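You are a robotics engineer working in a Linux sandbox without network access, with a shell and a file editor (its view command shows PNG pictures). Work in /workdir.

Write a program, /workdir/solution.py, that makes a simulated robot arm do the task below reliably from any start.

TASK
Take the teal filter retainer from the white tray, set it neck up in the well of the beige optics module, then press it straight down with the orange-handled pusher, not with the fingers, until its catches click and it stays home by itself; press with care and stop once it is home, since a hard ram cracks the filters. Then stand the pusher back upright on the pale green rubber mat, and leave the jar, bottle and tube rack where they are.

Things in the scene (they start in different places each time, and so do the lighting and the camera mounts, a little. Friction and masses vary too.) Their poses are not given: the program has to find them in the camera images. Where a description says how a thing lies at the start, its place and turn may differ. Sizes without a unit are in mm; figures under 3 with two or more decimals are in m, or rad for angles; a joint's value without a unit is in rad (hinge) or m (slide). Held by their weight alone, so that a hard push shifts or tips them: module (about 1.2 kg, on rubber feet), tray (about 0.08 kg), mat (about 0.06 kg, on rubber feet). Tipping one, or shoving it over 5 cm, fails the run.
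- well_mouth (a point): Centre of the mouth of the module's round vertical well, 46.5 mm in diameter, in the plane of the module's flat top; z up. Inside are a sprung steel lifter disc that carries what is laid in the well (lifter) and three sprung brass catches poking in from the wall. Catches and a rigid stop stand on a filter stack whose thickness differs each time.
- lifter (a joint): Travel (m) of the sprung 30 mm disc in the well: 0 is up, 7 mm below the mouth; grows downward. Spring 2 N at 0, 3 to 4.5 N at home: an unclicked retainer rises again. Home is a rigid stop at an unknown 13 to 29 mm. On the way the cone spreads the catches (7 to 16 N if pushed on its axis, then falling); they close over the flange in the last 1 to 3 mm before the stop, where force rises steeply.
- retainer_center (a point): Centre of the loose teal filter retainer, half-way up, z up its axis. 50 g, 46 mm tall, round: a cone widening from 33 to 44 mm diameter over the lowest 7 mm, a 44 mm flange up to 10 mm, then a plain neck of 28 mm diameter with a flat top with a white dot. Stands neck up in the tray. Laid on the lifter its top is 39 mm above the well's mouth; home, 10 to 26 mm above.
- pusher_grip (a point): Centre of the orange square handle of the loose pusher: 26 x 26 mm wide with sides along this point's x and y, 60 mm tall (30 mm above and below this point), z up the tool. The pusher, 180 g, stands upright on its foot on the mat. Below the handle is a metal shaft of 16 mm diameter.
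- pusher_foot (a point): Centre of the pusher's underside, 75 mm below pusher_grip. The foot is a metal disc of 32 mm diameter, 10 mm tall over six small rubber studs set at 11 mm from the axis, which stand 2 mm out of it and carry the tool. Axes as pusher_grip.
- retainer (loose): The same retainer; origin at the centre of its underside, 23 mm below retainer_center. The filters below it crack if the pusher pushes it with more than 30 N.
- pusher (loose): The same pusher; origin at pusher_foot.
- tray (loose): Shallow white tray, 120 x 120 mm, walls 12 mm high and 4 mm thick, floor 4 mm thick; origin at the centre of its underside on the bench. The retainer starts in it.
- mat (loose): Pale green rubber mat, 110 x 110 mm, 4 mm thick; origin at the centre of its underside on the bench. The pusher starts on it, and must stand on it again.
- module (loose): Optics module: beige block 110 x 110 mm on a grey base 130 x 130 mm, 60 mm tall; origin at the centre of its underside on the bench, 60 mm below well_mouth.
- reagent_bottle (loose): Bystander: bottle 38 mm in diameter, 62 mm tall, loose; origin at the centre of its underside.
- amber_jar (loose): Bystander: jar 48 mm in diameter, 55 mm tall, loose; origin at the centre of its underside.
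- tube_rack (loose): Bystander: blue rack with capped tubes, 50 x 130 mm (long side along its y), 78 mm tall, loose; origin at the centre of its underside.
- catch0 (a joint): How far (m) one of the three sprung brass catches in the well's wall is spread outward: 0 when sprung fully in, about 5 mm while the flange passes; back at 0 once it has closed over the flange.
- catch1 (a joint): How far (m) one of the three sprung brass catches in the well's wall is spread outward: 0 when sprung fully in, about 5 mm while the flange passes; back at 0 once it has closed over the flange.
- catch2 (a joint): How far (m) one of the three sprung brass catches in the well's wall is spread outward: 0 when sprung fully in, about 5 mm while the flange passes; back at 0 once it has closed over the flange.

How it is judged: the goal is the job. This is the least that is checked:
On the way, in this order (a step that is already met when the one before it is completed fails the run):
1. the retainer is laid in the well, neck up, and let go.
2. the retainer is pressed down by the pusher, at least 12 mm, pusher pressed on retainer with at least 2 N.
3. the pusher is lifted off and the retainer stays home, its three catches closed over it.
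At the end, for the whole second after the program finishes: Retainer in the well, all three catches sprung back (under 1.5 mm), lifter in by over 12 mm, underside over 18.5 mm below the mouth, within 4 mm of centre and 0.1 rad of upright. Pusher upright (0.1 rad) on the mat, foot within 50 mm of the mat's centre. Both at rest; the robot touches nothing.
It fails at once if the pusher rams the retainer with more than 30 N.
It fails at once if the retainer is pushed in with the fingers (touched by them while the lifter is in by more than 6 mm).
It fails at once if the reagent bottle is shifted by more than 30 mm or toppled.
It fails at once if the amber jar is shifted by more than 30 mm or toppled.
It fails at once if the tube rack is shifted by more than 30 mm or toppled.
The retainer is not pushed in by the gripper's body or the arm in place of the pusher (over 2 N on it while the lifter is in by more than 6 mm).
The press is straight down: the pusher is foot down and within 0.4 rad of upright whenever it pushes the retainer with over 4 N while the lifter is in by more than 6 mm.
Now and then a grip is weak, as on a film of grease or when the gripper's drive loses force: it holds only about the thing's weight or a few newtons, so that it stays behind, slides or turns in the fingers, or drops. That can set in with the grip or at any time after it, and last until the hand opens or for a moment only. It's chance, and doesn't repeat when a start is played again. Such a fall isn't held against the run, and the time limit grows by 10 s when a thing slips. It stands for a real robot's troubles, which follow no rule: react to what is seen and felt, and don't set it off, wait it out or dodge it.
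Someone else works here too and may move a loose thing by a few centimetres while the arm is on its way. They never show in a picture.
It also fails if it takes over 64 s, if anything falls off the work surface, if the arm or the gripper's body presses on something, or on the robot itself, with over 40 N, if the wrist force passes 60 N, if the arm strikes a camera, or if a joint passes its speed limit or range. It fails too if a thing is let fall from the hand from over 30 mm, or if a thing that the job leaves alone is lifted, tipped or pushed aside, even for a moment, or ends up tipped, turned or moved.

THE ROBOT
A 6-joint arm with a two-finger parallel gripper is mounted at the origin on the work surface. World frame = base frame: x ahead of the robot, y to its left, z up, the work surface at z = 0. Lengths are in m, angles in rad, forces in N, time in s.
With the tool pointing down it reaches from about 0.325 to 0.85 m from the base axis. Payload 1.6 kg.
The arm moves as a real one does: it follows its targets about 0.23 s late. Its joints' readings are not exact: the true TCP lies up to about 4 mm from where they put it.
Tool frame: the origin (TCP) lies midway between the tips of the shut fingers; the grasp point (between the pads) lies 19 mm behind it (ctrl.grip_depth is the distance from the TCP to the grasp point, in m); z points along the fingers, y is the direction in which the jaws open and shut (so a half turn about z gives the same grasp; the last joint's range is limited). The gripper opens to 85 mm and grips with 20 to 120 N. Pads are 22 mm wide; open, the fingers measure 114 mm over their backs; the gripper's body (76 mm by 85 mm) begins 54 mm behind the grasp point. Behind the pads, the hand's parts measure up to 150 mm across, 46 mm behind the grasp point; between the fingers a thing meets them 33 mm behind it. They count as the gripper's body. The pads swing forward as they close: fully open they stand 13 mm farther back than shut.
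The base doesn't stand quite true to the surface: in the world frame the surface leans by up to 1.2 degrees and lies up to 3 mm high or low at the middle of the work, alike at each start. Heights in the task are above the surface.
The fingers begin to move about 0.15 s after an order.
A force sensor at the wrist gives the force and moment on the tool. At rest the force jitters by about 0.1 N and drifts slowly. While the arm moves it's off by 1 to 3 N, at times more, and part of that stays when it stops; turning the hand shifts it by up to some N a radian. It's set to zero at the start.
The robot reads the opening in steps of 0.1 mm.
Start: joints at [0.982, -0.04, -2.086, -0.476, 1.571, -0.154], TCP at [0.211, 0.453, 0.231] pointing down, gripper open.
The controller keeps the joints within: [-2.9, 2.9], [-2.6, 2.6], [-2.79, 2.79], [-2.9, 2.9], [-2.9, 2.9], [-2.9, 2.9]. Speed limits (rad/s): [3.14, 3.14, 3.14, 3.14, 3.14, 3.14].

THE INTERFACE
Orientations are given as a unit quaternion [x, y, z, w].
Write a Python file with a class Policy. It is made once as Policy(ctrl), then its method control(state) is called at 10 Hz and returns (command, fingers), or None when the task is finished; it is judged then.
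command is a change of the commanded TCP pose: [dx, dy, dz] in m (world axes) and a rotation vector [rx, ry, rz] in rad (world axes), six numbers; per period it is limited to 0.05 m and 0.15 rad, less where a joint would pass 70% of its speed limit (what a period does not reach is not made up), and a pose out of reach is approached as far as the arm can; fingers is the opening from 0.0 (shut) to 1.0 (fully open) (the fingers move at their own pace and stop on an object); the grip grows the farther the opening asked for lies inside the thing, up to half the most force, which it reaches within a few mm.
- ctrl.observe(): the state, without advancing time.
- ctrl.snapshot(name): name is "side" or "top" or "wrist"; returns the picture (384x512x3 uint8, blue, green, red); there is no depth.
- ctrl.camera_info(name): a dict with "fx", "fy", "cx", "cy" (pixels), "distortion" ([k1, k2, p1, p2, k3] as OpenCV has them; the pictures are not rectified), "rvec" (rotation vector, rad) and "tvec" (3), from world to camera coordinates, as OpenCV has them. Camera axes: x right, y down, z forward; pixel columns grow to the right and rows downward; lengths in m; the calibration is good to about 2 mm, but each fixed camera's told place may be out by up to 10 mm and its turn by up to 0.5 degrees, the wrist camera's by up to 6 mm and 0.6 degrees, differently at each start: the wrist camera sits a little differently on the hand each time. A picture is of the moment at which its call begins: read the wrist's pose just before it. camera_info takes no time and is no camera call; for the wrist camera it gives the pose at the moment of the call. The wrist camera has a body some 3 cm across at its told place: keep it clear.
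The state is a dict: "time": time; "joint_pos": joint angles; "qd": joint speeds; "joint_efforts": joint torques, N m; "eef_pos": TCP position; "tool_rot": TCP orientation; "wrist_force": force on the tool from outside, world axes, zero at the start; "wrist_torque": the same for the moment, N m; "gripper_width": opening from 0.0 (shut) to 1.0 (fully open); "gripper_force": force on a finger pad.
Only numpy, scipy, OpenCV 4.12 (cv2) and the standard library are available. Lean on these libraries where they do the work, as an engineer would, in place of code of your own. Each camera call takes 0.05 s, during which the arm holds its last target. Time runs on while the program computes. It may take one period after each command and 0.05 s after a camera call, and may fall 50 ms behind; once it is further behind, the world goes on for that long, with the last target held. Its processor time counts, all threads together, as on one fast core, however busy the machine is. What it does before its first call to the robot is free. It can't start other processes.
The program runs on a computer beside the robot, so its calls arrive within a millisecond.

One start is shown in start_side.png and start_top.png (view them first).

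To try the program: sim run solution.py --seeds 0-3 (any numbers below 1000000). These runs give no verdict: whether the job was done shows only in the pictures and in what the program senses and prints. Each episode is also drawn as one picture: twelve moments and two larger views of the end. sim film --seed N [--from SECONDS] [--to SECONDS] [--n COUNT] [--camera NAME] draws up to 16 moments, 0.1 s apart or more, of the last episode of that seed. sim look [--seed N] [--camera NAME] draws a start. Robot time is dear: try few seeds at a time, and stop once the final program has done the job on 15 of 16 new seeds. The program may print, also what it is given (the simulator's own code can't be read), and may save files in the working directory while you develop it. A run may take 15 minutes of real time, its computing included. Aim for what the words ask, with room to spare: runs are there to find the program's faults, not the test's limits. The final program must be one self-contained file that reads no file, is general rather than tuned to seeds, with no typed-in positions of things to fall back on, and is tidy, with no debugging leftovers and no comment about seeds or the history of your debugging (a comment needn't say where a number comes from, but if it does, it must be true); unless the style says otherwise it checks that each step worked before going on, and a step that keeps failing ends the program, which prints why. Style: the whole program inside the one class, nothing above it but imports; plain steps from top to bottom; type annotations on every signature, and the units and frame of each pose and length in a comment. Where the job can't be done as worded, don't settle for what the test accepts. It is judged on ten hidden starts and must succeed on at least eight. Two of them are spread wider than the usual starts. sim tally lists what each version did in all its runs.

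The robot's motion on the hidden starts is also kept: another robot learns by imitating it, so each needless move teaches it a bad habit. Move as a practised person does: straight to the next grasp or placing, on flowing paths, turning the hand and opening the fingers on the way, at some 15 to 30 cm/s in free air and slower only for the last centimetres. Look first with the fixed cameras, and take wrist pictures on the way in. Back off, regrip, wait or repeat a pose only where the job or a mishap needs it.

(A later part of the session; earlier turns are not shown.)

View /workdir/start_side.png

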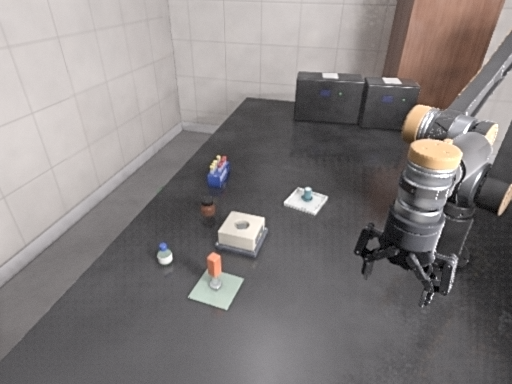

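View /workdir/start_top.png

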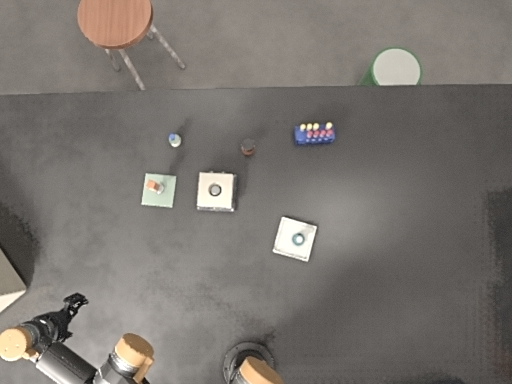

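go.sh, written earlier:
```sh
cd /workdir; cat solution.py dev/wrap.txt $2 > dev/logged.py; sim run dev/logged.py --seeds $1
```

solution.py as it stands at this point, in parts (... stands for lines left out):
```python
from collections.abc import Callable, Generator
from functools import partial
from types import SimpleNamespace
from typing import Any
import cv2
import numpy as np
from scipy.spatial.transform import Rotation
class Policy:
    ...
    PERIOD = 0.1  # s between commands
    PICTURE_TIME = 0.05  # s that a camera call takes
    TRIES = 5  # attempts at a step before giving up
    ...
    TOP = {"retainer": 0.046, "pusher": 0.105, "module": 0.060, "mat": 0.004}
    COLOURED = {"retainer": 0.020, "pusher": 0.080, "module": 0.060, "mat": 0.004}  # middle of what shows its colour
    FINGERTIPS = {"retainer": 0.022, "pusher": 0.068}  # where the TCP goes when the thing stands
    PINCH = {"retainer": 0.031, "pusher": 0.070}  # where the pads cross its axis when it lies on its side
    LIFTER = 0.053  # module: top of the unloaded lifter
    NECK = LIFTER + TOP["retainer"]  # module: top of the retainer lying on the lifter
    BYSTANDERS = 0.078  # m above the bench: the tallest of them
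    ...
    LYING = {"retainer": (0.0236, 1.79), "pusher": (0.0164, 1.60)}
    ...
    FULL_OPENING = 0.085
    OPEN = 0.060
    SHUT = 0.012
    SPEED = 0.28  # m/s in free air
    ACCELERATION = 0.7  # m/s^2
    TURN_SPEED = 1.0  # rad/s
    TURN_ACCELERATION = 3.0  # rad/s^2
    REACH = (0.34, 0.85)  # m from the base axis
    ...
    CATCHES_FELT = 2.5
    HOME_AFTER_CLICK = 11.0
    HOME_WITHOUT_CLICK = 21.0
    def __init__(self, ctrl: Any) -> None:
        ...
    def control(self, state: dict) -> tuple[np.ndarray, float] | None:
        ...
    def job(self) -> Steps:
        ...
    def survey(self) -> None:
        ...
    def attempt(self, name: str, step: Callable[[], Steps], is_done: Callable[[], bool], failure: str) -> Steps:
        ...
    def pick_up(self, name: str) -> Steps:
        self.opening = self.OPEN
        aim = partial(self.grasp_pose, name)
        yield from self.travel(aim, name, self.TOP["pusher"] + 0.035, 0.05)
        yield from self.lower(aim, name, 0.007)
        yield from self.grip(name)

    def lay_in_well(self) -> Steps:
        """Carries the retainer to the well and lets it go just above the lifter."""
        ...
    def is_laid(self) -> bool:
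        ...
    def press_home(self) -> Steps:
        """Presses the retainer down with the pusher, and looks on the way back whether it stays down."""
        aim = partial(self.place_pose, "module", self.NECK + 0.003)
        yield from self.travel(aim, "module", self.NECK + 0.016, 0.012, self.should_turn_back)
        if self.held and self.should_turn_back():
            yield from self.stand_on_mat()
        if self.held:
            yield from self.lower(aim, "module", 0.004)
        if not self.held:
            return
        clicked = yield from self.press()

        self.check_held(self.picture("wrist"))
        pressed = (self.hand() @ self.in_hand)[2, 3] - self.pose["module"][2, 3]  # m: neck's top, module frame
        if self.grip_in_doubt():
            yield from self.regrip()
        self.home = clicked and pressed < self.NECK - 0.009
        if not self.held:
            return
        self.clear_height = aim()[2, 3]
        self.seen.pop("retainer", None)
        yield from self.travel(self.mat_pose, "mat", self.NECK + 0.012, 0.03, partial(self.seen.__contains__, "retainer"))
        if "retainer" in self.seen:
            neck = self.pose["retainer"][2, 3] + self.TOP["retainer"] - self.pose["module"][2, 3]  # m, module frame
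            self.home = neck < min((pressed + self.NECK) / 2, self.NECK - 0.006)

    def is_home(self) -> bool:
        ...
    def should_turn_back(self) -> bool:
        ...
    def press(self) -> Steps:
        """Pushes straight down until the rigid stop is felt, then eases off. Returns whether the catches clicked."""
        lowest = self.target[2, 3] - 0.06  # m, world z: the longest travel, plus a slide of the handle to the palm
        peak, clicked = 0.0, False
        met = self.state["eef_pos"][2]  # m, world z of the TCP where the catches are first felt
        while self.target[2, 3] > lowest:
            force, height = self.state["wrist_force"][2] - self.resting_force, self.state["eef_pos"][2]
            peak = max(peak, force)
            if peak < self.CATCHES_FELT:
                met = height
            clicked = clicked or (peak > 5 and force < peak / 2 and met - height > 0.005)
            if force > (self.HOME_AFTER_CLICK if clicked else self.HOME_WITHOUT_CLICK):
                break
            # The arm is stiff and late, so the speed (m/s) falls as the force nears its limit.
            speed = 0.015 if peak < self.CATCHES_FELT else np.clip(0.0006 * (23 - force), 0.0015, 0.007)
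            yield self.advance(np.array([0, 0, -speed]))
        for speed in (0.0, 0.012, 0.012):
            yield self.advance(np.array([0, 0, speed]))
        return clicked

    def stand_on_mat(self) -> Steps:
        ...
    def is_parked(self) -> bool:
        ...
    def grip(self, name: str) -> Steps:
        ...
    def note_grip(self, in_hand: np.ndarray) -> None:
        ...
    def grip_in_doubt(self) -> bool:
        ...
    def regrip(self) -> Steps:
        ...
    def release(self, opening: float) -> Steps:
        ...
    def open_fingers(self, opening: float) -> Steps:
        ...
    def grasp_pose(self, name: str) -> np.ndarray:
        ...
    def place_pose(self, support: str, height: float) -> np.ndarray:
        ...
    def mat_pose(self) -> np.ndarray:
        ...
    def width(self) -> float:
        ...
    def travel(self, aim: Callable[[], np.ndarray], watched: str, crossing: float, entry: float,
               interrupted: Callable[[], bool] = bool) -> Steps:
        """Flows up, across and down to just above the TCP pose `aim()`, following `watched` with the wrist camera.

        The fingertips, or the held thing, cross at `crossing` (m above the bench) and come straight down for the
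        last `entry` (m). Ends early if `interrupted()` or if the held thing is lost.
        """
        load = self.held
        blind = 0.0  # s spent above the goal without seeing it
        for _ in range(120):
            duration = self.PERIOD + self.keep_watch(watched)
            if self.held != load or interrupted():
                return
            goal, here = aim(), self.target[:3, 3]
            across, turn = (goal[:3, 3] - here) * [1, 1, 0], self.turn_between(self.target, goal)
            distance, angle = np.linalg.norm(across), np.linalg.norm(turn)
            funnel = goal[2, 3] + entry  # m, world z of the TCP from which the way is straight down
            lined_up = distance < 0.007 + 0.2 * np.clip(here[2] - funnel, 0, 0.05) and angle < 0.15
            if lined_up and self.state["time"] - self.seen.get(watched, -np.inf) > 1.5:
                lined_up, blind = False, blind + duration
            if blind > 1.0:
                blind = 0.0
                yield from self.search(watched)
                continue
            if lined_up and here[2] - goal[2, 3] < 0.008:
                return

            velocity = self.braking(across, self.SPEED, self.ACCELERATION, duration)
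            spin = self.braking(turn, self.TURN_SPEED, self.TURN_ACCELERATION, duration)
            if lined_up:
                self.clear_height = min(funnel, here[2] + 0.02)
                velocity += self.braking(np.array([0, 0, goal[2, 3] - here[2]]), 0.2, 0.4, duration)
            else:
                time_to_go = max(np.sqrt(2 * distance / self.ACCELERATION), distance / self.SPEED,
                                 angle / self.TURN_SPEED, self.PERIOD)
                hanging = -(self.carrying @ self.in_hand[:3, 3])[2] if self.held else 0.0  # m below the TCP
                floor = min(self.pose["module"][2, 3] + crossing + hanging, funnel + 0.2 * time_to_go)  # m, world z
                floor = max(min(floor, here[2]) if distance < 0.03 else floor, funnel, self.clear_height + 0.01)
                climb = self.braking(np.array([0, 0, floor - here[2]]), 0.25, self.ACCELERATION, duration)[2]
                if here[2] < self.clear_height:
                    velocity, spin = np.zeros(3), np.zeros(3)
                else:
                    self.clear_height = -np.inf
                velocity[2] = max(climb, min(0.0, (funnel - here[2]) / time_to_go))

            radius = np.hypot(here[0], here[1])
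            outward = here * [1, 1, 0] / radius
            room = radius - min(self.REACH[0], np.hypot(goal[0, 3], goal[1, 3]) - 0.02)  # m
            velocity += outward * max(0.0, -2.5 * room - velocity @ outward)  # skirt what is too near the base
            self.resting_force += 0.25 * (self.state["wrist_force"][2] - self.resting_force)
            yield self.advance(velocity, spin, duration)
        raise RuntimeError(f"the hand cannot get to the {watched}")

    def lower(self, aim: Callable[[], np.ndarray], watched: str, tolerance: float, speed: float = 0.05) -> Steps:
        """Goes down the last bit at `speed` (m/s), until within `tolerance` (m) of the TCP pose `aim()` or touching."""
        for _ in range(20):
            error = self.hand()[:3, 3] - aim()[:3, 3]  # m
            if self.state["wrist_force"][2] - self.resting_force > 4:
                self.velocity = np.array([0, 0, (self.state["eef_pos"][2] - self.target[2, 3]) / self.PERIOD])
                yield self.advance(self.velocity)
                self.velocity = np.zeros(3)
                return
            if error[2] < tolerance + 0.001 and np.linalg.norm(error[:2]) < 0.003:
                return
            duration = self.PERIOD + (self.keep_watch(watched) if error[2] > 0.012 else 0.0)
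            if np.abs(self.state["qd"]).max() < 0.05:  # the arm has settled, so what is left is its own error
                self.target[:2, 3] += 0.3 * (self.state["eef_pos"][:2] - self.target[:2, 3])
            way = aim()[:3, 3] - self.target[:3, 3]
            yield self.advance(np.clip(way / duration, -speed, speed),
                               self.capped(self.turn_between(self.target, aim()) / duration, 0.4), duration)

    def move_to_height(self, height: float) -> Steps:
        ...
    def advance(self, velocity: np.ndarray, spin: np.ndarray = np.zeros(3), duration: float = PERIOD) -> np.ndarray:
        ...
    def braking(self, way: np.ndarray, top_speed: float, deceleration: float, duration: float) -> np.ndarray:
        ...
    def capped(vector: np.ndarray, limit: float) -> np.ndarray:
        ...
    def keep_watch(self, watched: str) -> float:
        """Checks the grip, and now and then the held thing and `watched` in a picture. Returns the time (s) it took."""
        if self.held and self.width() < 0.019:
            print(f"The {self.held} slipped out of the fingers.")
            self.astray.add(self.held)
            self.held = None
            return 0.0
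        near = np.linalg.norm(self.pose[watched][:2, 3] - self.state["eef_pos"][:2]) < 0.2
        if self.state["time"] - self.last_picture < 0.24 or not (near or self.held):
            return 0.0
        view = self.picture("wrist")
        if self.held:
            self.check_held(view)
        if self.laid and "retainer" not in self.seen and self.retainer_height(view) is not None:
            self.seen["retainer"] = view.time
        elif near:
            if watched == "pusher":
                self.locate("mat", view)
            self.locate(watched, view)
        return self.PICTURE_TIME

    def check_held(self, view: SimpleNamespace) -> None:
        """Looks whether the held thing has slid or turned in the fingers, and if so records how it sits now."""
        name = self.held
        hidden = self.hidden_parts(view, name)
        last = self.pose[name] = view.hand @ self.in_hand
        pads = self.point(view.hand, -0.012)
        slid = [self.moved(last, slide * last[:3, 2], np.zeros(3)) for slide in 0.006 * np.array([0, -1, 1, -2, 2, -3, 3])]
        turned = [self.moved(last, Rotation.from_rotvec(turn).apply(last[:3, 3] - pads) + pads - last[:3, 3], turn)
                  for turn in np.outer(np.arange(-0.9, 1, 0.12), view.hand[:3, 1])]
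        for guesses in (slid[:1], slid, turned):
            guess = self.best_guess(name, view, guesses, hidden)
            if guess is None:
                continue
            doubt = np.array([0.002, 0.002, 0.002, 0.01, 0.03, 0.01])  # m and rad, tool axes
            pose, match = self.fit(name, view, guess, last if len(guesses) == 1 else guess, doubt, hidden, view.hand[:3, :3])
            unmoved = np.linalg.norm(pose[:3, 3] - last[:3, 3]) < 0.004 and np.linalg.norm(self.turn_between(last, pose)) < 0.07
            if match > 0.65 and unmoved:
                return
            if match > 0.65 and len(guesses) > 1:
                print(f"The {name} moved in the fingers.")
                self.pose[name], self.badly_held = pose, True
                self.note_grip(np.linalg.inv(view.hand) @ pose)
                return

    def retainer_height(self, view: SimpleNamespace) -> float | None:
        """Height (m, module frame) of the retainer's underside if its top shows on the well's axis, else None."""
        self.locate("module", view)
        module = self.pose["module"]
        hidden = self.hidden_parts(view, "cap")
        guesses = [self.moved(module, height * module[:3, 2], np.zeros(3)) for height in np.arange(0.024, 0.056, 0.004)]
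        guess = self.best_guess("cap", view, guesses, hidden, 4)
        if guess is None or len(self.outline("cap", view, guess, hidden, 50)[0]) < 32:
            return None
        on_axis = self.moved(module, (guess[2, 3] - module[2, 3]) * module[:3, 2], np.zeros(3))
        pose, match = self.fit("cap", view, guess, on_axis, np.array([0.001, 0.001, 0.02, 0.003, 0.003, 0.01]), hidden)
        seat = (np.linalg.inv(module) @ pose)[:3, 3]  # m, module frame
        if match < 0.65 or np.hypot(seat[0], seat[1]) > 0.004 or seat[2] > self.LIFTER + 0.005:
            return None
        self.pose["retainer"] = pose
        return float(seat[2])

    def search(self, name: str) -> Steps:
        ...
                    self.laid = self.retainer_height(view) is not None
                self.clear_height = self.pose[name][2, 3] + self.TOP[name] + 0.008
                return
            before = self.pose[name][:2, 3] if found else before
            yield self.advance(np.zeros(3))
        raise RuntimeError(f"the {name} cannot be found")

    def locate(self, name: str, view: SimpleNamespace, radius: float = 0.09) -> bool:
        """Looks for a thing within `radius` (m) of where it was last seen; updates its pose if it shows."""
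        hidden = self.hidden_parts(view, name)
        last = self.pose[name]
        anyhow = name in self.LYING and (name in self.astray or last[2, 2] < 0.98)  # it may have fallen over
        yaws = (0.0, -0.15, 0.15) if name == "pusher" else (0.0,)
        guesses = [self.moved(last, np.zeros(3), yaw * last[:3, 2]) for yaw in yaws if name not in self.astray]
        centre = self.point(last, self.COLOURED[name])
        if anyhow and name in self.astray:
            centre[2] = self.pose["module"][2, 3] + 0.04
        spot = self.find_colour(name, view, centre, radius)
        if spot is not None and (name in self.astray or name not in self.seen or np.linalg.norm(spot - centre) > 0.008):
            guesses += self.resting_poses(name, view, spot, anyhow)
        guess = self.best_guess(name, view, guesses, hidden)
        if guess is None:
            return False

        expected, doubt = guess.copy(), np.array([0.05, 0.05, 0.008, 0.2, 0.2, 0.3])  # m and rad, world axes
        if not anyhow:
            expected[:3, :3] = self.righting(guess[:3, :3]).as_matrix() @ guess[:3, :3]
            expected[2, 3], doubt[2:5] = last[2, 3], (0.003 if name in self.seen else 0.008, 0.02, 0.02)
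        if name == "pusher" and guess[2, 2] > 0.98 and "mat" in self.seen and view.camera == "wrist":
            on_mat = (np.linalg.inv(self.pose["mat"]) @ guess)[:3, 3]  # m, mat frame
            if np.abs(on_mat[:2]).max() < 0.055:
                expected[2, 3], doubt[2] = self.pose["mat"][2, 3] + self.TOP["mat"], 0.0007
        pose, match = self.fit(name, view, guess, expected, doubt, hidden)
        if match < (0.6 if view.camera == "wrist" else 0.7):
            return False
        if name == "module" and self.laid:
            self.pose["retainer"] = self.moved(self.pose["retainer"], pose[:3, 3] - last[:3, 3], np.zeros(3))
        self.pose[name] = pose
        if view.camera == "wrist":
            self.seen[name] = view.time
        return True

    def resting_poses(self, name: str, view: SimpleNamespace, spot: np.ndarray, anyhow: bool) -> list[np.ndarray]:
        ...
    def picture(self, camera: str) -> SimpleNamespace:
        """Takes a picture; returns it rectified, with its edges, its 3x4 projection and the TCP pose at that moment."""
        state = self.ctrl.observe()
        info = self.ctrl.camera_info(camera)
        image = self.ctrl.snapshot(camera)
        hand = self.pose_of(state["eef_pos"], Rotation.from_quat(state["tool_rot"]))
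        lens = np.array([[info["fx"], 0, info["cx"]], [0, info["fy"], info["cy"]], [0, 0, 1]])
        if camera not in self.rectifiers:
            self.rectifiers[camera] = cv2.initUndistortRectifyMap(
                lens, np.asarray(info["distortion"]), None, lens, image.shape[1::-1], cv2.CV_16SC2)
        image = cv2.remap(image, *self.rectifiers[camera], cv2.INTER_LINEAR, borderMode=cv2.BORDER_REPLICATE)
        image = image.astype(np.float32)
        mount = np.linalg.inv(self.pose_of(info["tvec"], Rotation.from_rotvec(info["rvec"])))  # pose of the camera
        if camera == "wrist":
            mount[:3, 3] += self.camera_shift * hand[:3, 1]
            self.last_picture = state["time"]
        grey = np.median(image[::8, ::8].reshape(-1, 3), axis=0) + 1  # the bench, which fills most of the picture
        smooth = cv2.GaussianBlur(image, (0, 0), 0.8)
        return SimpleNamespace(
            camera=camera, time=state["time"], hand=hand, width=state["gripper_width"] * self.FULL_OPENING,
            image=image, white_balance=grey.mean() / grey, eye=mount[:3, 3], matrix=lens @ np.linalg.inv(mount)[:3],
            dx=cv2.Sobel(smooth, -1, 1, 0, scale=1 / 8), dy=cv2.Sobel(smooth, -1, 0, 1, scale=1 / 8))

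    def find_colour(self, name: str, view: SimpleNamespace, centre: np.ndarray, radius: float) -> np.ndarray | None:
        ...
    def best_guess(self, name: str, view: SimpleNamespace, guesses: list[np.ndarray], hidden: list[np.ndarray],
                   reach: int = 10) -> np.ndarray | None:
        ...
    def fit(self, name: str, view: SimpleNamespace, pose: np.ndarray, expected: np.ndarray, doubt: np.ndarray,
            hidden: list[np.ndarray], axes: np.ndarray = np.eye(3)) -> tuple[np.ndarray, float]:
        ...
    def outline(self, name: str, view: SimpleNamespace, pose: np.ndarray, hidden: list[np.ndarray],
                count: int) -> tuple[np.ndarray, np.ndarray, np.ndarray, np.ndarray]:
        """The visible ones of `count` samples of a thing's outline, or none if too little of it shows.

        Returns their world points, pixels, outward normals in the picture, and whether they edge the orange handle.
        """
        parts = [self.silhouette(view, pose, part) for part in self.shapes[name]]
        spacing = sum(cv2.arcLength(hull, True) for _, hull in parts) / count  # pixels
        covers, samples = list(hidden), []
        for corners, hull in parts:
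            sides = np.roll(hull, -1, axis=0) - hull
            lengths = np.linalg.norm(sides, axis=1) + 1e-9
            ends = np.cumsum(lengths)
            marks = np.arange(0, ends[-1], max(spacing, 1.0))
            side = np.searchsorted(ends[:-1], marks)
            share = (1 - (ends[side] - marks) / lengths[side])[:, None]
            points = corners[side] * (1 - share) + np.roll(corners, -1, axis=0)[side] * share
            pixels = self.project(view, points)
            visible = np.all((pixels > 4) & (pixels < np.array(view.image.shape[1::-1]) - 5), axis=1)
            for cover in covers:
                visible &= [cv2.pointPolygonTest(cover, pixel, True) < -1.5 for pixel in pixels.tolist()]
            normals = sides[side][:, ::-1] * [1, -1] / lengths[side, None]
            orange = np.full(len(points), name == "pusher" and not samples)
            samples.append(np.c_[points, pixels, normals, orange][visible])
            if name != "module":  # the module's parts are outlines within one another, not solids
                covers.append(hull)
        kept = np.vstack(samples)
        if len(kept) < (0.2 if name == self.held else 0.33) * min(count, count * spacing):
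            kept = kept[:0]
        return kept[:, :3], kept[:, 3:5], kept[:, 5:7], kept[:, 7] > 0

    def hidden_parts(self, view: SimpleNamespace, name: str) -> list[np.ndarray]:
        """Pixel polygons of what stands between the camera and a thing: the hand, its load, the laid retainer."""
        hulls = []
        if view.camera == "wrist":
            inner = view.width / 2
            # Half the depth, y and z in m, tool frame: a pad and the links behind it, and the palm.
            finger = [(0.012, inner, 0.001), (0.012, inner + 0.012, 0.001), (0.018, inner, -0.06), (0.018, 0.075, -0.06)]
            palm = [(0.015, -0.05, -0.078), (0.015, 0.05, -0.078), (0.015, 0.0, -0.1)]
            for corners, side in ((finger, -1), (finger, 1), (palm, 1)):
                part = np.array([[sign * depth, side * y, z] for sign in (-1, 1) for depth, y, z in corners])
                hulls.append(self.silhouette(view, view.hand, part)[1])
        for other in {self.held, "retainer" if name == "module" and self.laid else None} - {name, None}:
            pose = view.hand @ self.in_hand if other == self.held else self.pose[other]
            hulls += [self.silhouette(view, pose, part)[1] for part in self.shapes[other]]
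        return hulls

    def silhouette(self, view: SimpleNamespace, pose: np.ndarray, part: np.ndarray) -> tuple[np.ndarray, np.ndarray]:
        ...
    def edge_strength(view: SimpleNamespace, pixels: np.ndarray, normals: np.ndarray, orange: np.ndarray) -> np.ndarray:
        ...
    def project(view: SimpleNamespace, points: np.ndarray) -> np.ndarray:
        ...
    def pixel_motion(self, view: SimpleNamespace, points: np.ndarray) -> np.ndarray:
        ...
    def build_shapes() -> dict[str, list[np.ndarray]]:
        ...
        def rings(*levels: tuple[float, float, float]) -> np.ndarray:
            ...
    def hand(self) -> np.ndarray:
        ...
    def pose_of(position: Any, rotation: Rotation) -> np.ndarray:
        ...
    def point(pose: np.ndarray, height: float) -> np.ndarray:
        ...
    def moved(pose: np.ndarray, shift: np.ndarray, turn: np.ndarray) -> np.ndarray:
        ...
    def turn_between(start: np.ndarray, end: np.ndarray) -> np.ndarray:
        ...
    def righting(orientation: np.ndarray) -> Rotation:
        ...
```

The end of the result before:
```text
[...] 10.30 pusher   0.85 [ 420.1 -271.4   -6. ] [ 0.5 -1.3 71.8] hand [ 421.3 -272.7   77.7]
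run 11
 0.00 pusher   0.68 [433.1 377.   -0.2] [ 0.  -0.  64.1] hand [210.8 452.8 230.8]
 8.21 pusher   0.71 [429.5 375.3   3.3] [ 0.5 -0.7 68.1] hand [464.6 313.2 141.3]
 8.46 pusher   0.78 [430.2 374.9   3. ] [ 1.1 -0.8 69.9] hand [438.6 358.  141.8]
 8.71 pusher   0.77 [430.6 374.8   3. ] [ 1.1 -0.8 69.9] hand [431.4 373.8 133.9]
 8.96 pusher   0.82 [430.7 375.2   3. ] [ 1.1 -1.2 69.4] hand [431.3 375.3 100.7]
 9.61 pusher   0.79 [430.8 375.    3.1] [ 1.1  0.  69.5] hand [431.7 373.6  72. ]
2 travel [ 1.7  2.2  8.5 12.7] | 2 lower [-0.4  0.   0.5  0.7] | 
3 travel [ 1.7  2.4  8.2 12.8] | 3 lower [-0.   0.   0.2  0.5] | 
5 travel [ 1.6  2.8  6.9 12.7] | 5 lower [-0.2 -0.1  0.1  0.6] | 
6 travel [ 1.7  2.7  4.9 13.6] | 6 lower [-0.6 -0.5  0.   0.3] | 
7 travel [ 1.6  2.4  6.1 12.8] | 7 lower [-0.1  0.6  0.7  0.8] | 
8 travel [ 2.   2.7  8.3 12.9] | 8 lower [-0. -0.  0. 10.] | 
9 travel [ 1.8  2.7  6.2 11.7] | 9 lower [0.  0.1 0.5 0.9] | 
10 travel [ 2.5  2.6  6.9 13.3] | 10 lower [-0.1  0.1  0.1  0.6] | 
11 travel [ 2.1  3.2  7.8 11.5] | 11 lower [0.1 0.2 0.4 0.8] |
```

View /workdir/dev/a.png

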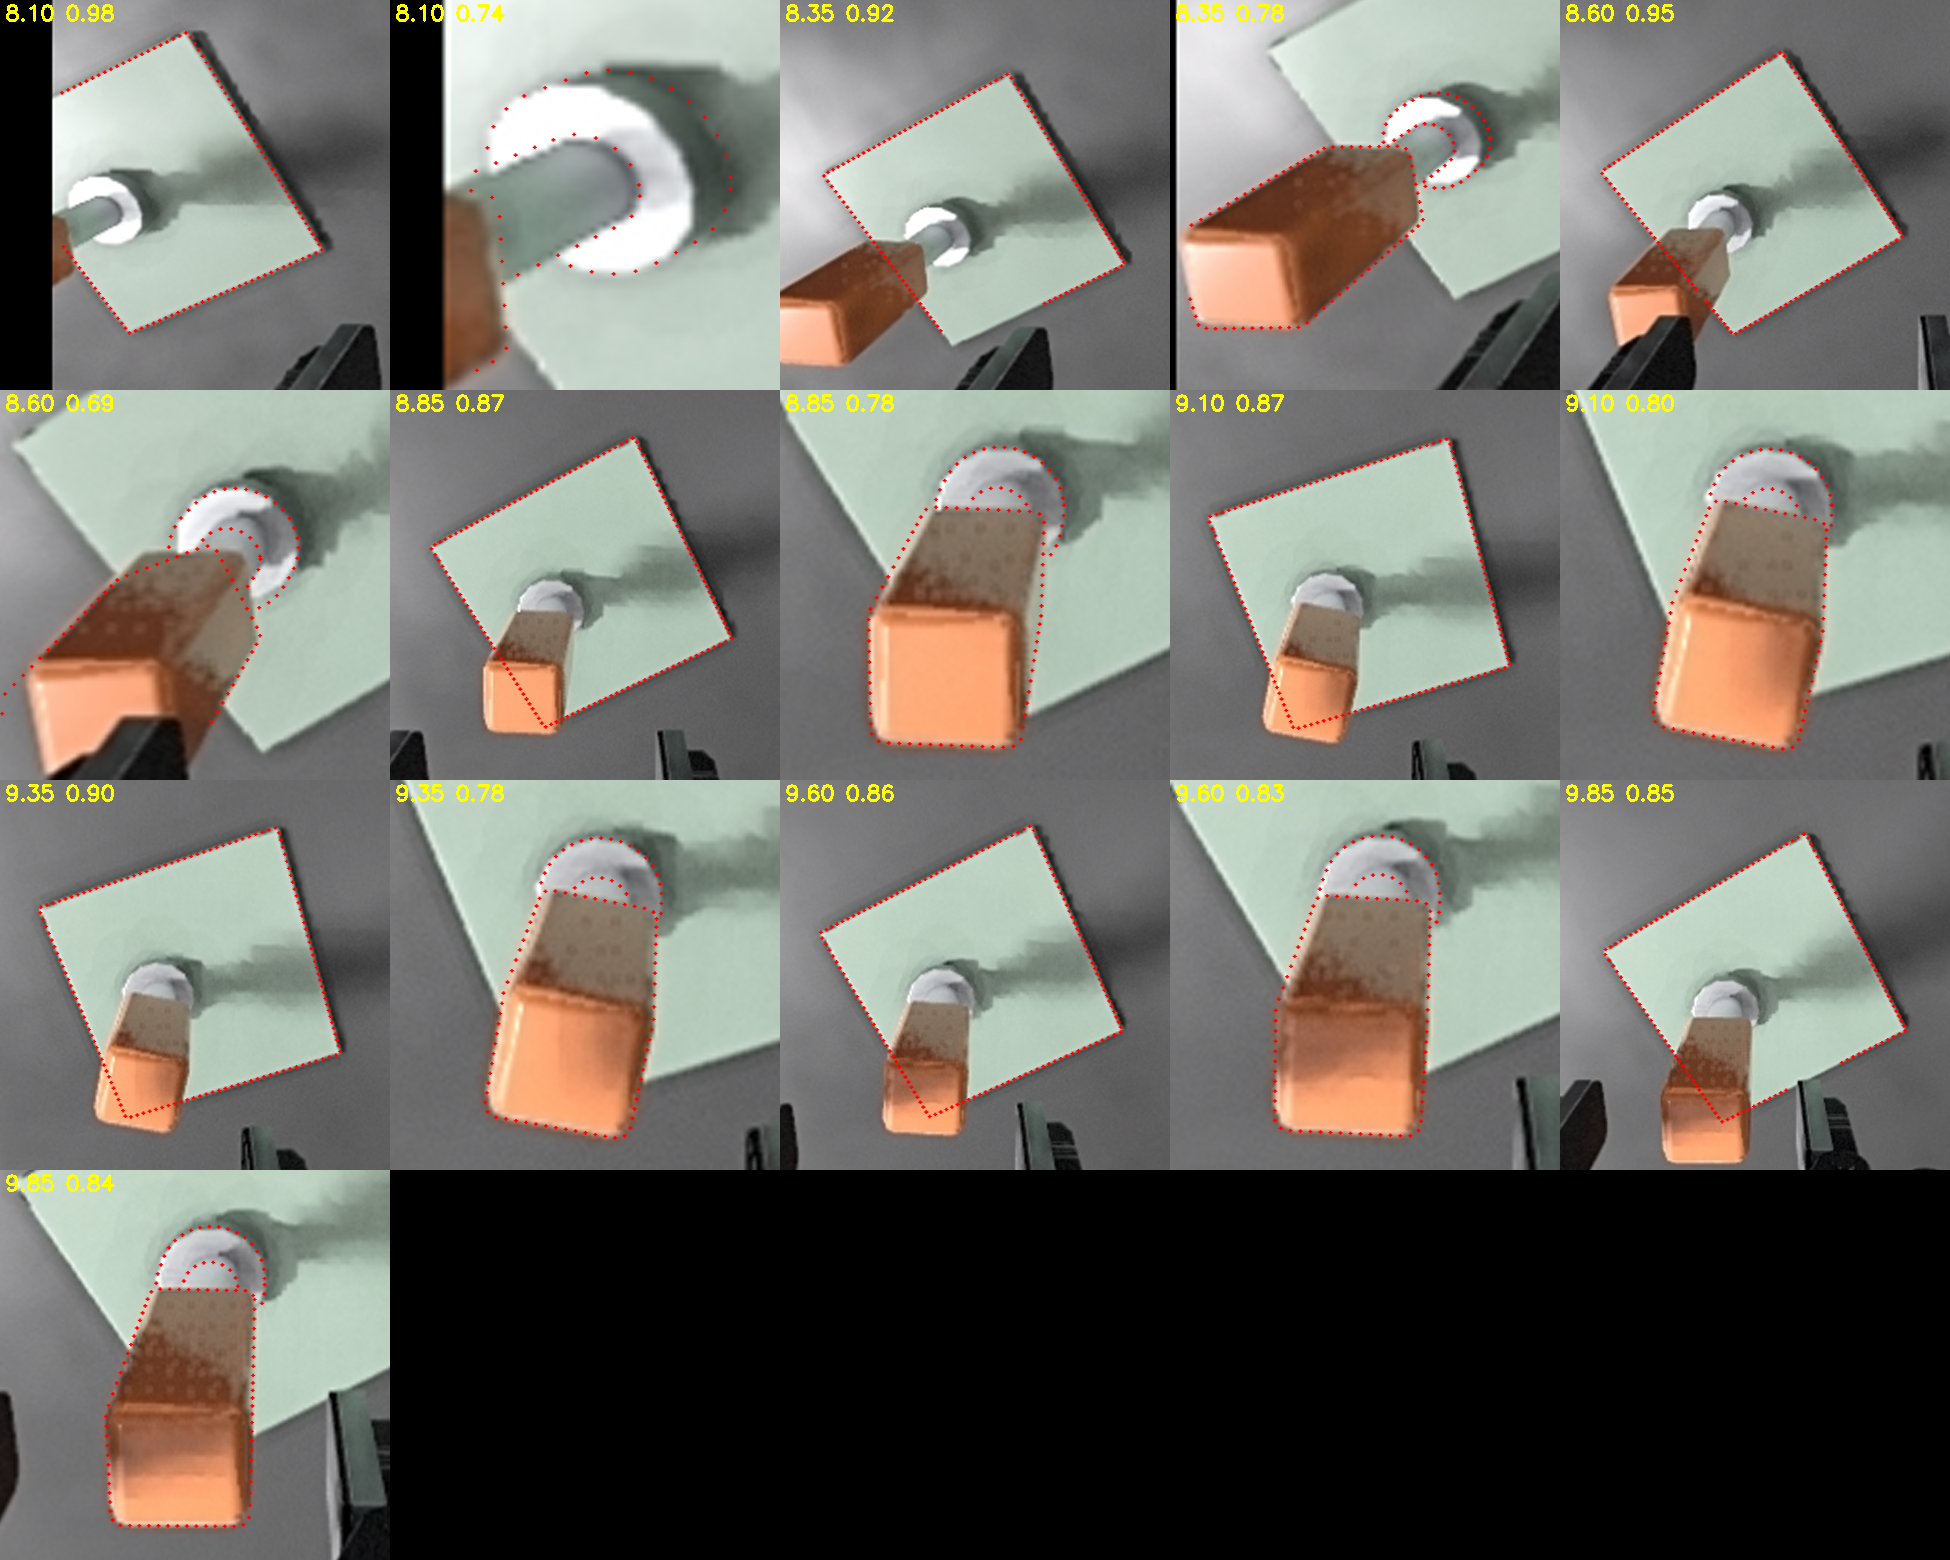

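```bash
cd /workdir; python3 - <<'E'
s=open('solution.py').read()
def rep(a,b):
    global s
    assert s.count(a)==1,(s.count(a),a); s=s.replace(a,b)
rep("""            if watched == "pusher":
                self.locate("mat", view)
            self.locate(watched, view)
""","""            if watched == "pusher":
                self.locate("mat", view)
            self.locate(watched, view, showing=0.72 if watched == "pusher" else 0.0)  # a hidden handle's turn misleads
""")
rep('''radius: float = 0.09) -> bool:
        """Looks for a thing within `radius` (m) of where it was last seen; updates its pose if it shows."""''',
'''radius: float = 0.09, showing: float = 0.0) -> bool:
        """Looks for a thing within `radius` (m) of where it was last seen, and updates its pose if it is found.

        `showing` is the share of its outline that must be in clear view.
        """''')
rep("""        if guess is None:
            return False

""","""        if guess is None or self.share_in_view(name, view, guess, hidden) < showing:
            return False

""")
rep("""len(self.outline("cap", view, guess, hidden, 50)[0]) < 32:""","""self.share_in_view("cap", view, guess, hidden) < 0.65:""")
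rep("    def hidden_parts(",'''    def share_in_view(self, name: str, view: SimpleNamespace, pose: np.ndarray, hidden: list[np.ndarray]) -> float:
        """The share of a thing's outline that is neither out of the picture nor behind something else."""
        unbounded = SimpleNamespace(**{**vars(view), "border": -np.inf})
        whole = len(self.outline(name, unbounded, pose, [], 50)[0])
        return len(self.outline(name, view, pose, hidden, 50)[0]) / max(whole, 1)

    def hidden_parts(''')
rep("visible = np.all((pixels > 4) & (pixels < np.array(view.image.shape[1::-1]) - 5), axis=1)","visible = np.all((pixels > view.border) & (pixels < np.array(view.image.shape[1::-1]) - view.border), axis=1)")
rep("            image=image, white_balance","            image=image, border=5, white_balance")
rep("""            self.resting_force += 0.25 * (self.state["wrist_force"][2] - self.resting_force)""","""            self.resting_force += 0.25 * np.clip(self.state["wrist_force"][2] - self.resting_force, -2, 2)""")
rep("- self.resting_force > 4:","- self.resting_force > 5:")
rep("""        peak, clicked = 0.0, False
""","""        force, peak, clicked = 0.0, 0.0, False  # N, N
""")
rep("""            force, height = self.state["wrist_force"][2] - self.resting_force, self.state["eef_pos"][2]
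            peak = max(peak, force)
""","""            before, force = force, self.state["wrist_force"][2] - self.resting_force
            height = self.state["eef_pos"][2]
            peak = max(peak, min(force, before))  # a single high reading may be noise
""")
rep("(peak > 5 and force < peak / 2 and met - height > 0.005)","(peak > 4 and force < peak / 2 and met - height > 0.004)")
rep("speed = 0.015 if peak < self.CATCHES_FELT else","speed = 0.015 if max(peak, force) < self.CATCHES_FELT else")
rep("self.home = neck < min((pressed + self.NECK) / 2, self.NECK - 0.006)","self.home = neck < min(pressed + 0.010, self.NECK - 0.0055)")
rep("""        yield from self.travel(aim, name, self.TOP["pusher"] + 0.035, 0.05)
        yield from self.lower(aim, name, 0.007)
""","""        yield from self.travel(aim, name, self.TOP["pusher"] + 0.035, 0.05)
        if self.pose[name][2, 2] > 0.7:
            yield from self.lower(aim, name, 0.007)
        else:  # on its side, so the fingertips come close to the bench
            yield from self.lower(aim, name, 0.001, 0.012)
""")
open('solution.py','w').write(s)
E
cat > dev/inj.txt <<'E'
_Log = Policy
class Policy(_Log):
    FAULTS = __FAULTS__
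    def control(s, state):
        r = _Log.control(s, state)
        if r is None: return r
        if not hasattr(s, 'fault'):
            s.fault = s.FAULTS[int(s.fn.split('/r')[-1][:-4]) % len(s.FAULTS)]; s.n = None; print('FAULT', s.fault)
        ph, dist, mm, steps = s.fault
        if s.n is None and s.held and s.ph.startswith(ph):
            tgt = s.pose['mat' if ph.startswith('stand') else 'module']
            if np.linalg.norm(tgt[:2, 3] - state['eef_pos'][:2]) < dist: s.n = steps; print('inject at', round(state['time'], 2))
        if s.n:
            s.n -= 1
            if s.opening > .03: s.n = 0
            else: return r[0], mm / 85
        return r
E
inj(){ sed "s/__FAULTS__/$2/" dev/inj.txt > dev/inj_now.txt; bash dev/go.sh $1 dev/inj_now.txt; }
time inj 0-3 "[('lay',.15,30,3),('press_home\/travel',.17,29,3),('stand',.12,29,3),('press_home\/press',1,25.9,99)]"
```

```text
seed 0: ran (27.1 s)
  peaks (forces smoothed over 0.04 s; joint_speed as a share of its limit): {'wrist_N': 14.3, 'joint_speed': 0.47}
  printed:
    /workdir/dev/r15.pkl
    FAULT ('press_home/press', 1, 25.9, 99)
    inject at 12.35
    The pusher moved in the fingers.
    Done: the retainer is home and the pusher stands on the mat.
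     | 0.0 pick_up/travel lower grip | 4.3 lay_in_well/travel lower open_fingers | 6.8 pick_up/travel lower grip | 9.9 press_home/travel lower press open_fingers move_to_height grip travel | 22.4 stand_on_mat/travel lower open_fingers move_to_height | 25.8 -
seed 1: ran (23.61 s, 0.06 s of it while the program computed)
  peaks (forces smoothed over 0.04 s; joint_speed as a share of its limit): {'wrist_N': 4.13, 'joint_speed': 0.22}
  printed:
    /workdir/dev/r13.pkl
    FAULT ('press_home/travel', 0.17, 29, 3)
    inject at 11.61
    Stopped: the pusher cannot be found.
     | 0.0 pick_up/travel lower grip | 4.5 lay_in_well/travel lower open_fingers | 7.2 pick_up/travel lower grip | 10.4 press_home/travel lower press open_fingers move_to_height grip open_fingers | 18.5 search move_to_height search | 22.3 -
seed 2: ran (18.98 s, 0.18 s of it while the program computed)
  peaks (forces smoothed over 0.04 s; joint_speed as a share of its limit): {'wrist_N': 4.04, 'joint_speed': 0.34}; upsets: ['module was moved 19 mm at 5.6 s']
  printed:
    /workdir/dev/r12.pkl
    FAULT ('lay', 0.15, 30, 3)
    inject at 5.66
    The retainer slipped out of the fingers.
    Stopped: the retainer cannot be found.
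     | 0.0 pick_up/travel lower grip | 4.4 lay_in_well/travel | 6.3 search move_to_height search | 7.9 pick_up/travel lower grip | 10.7 lay_in_well/travel lower open_fingers | 13.8 search move_to_height search | 17.7 -
seed 3: ran (30.9 s, 0.05 s of it while the program computed)
  peaks (forces smoothed over 0.04 s; joint_speed as a share of its limit): {'wrist_N': 23.03, 'joint_speed': 0.45}; upsets: ['module was moved 25 mm at 1.5 s']
  printed:
    /workdir/dev/r14.pkl
    FAULT ('stand', 0.12, 29, 3)
    inject at 17.1
    The pusher slipped out of the fingers.
    Done: the retainer is home and the pusher stands on the mat.
     | 0.0 pick_up/travel lower grip | 4.5 lay_in_well/travel lower open_fingers | 7.2 pick_up/travel lower grip | 9.9 press_home/travel lower press travel | 16.4 stand_on_mat/travel | 17.9 search move_to_height search | 20.0 pick_up/travel lower grip | 23.2 stand_on_mat/travel lower open_fingers move_to_height | 29.6 -
seed 0 drawn, picture: /workdir/pics/film_20_0.png
seed 1 drawn, picture: /workdir/pics/film_20_1.png
seed 2 drawn, picture: /workdir/pics/film_20_2.png
seed 3 drawn, picture: /workdir/pics/film_20_3.png
4 run

real	1m16.031s
user	0m0.042s
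sys	0m0.028s
```

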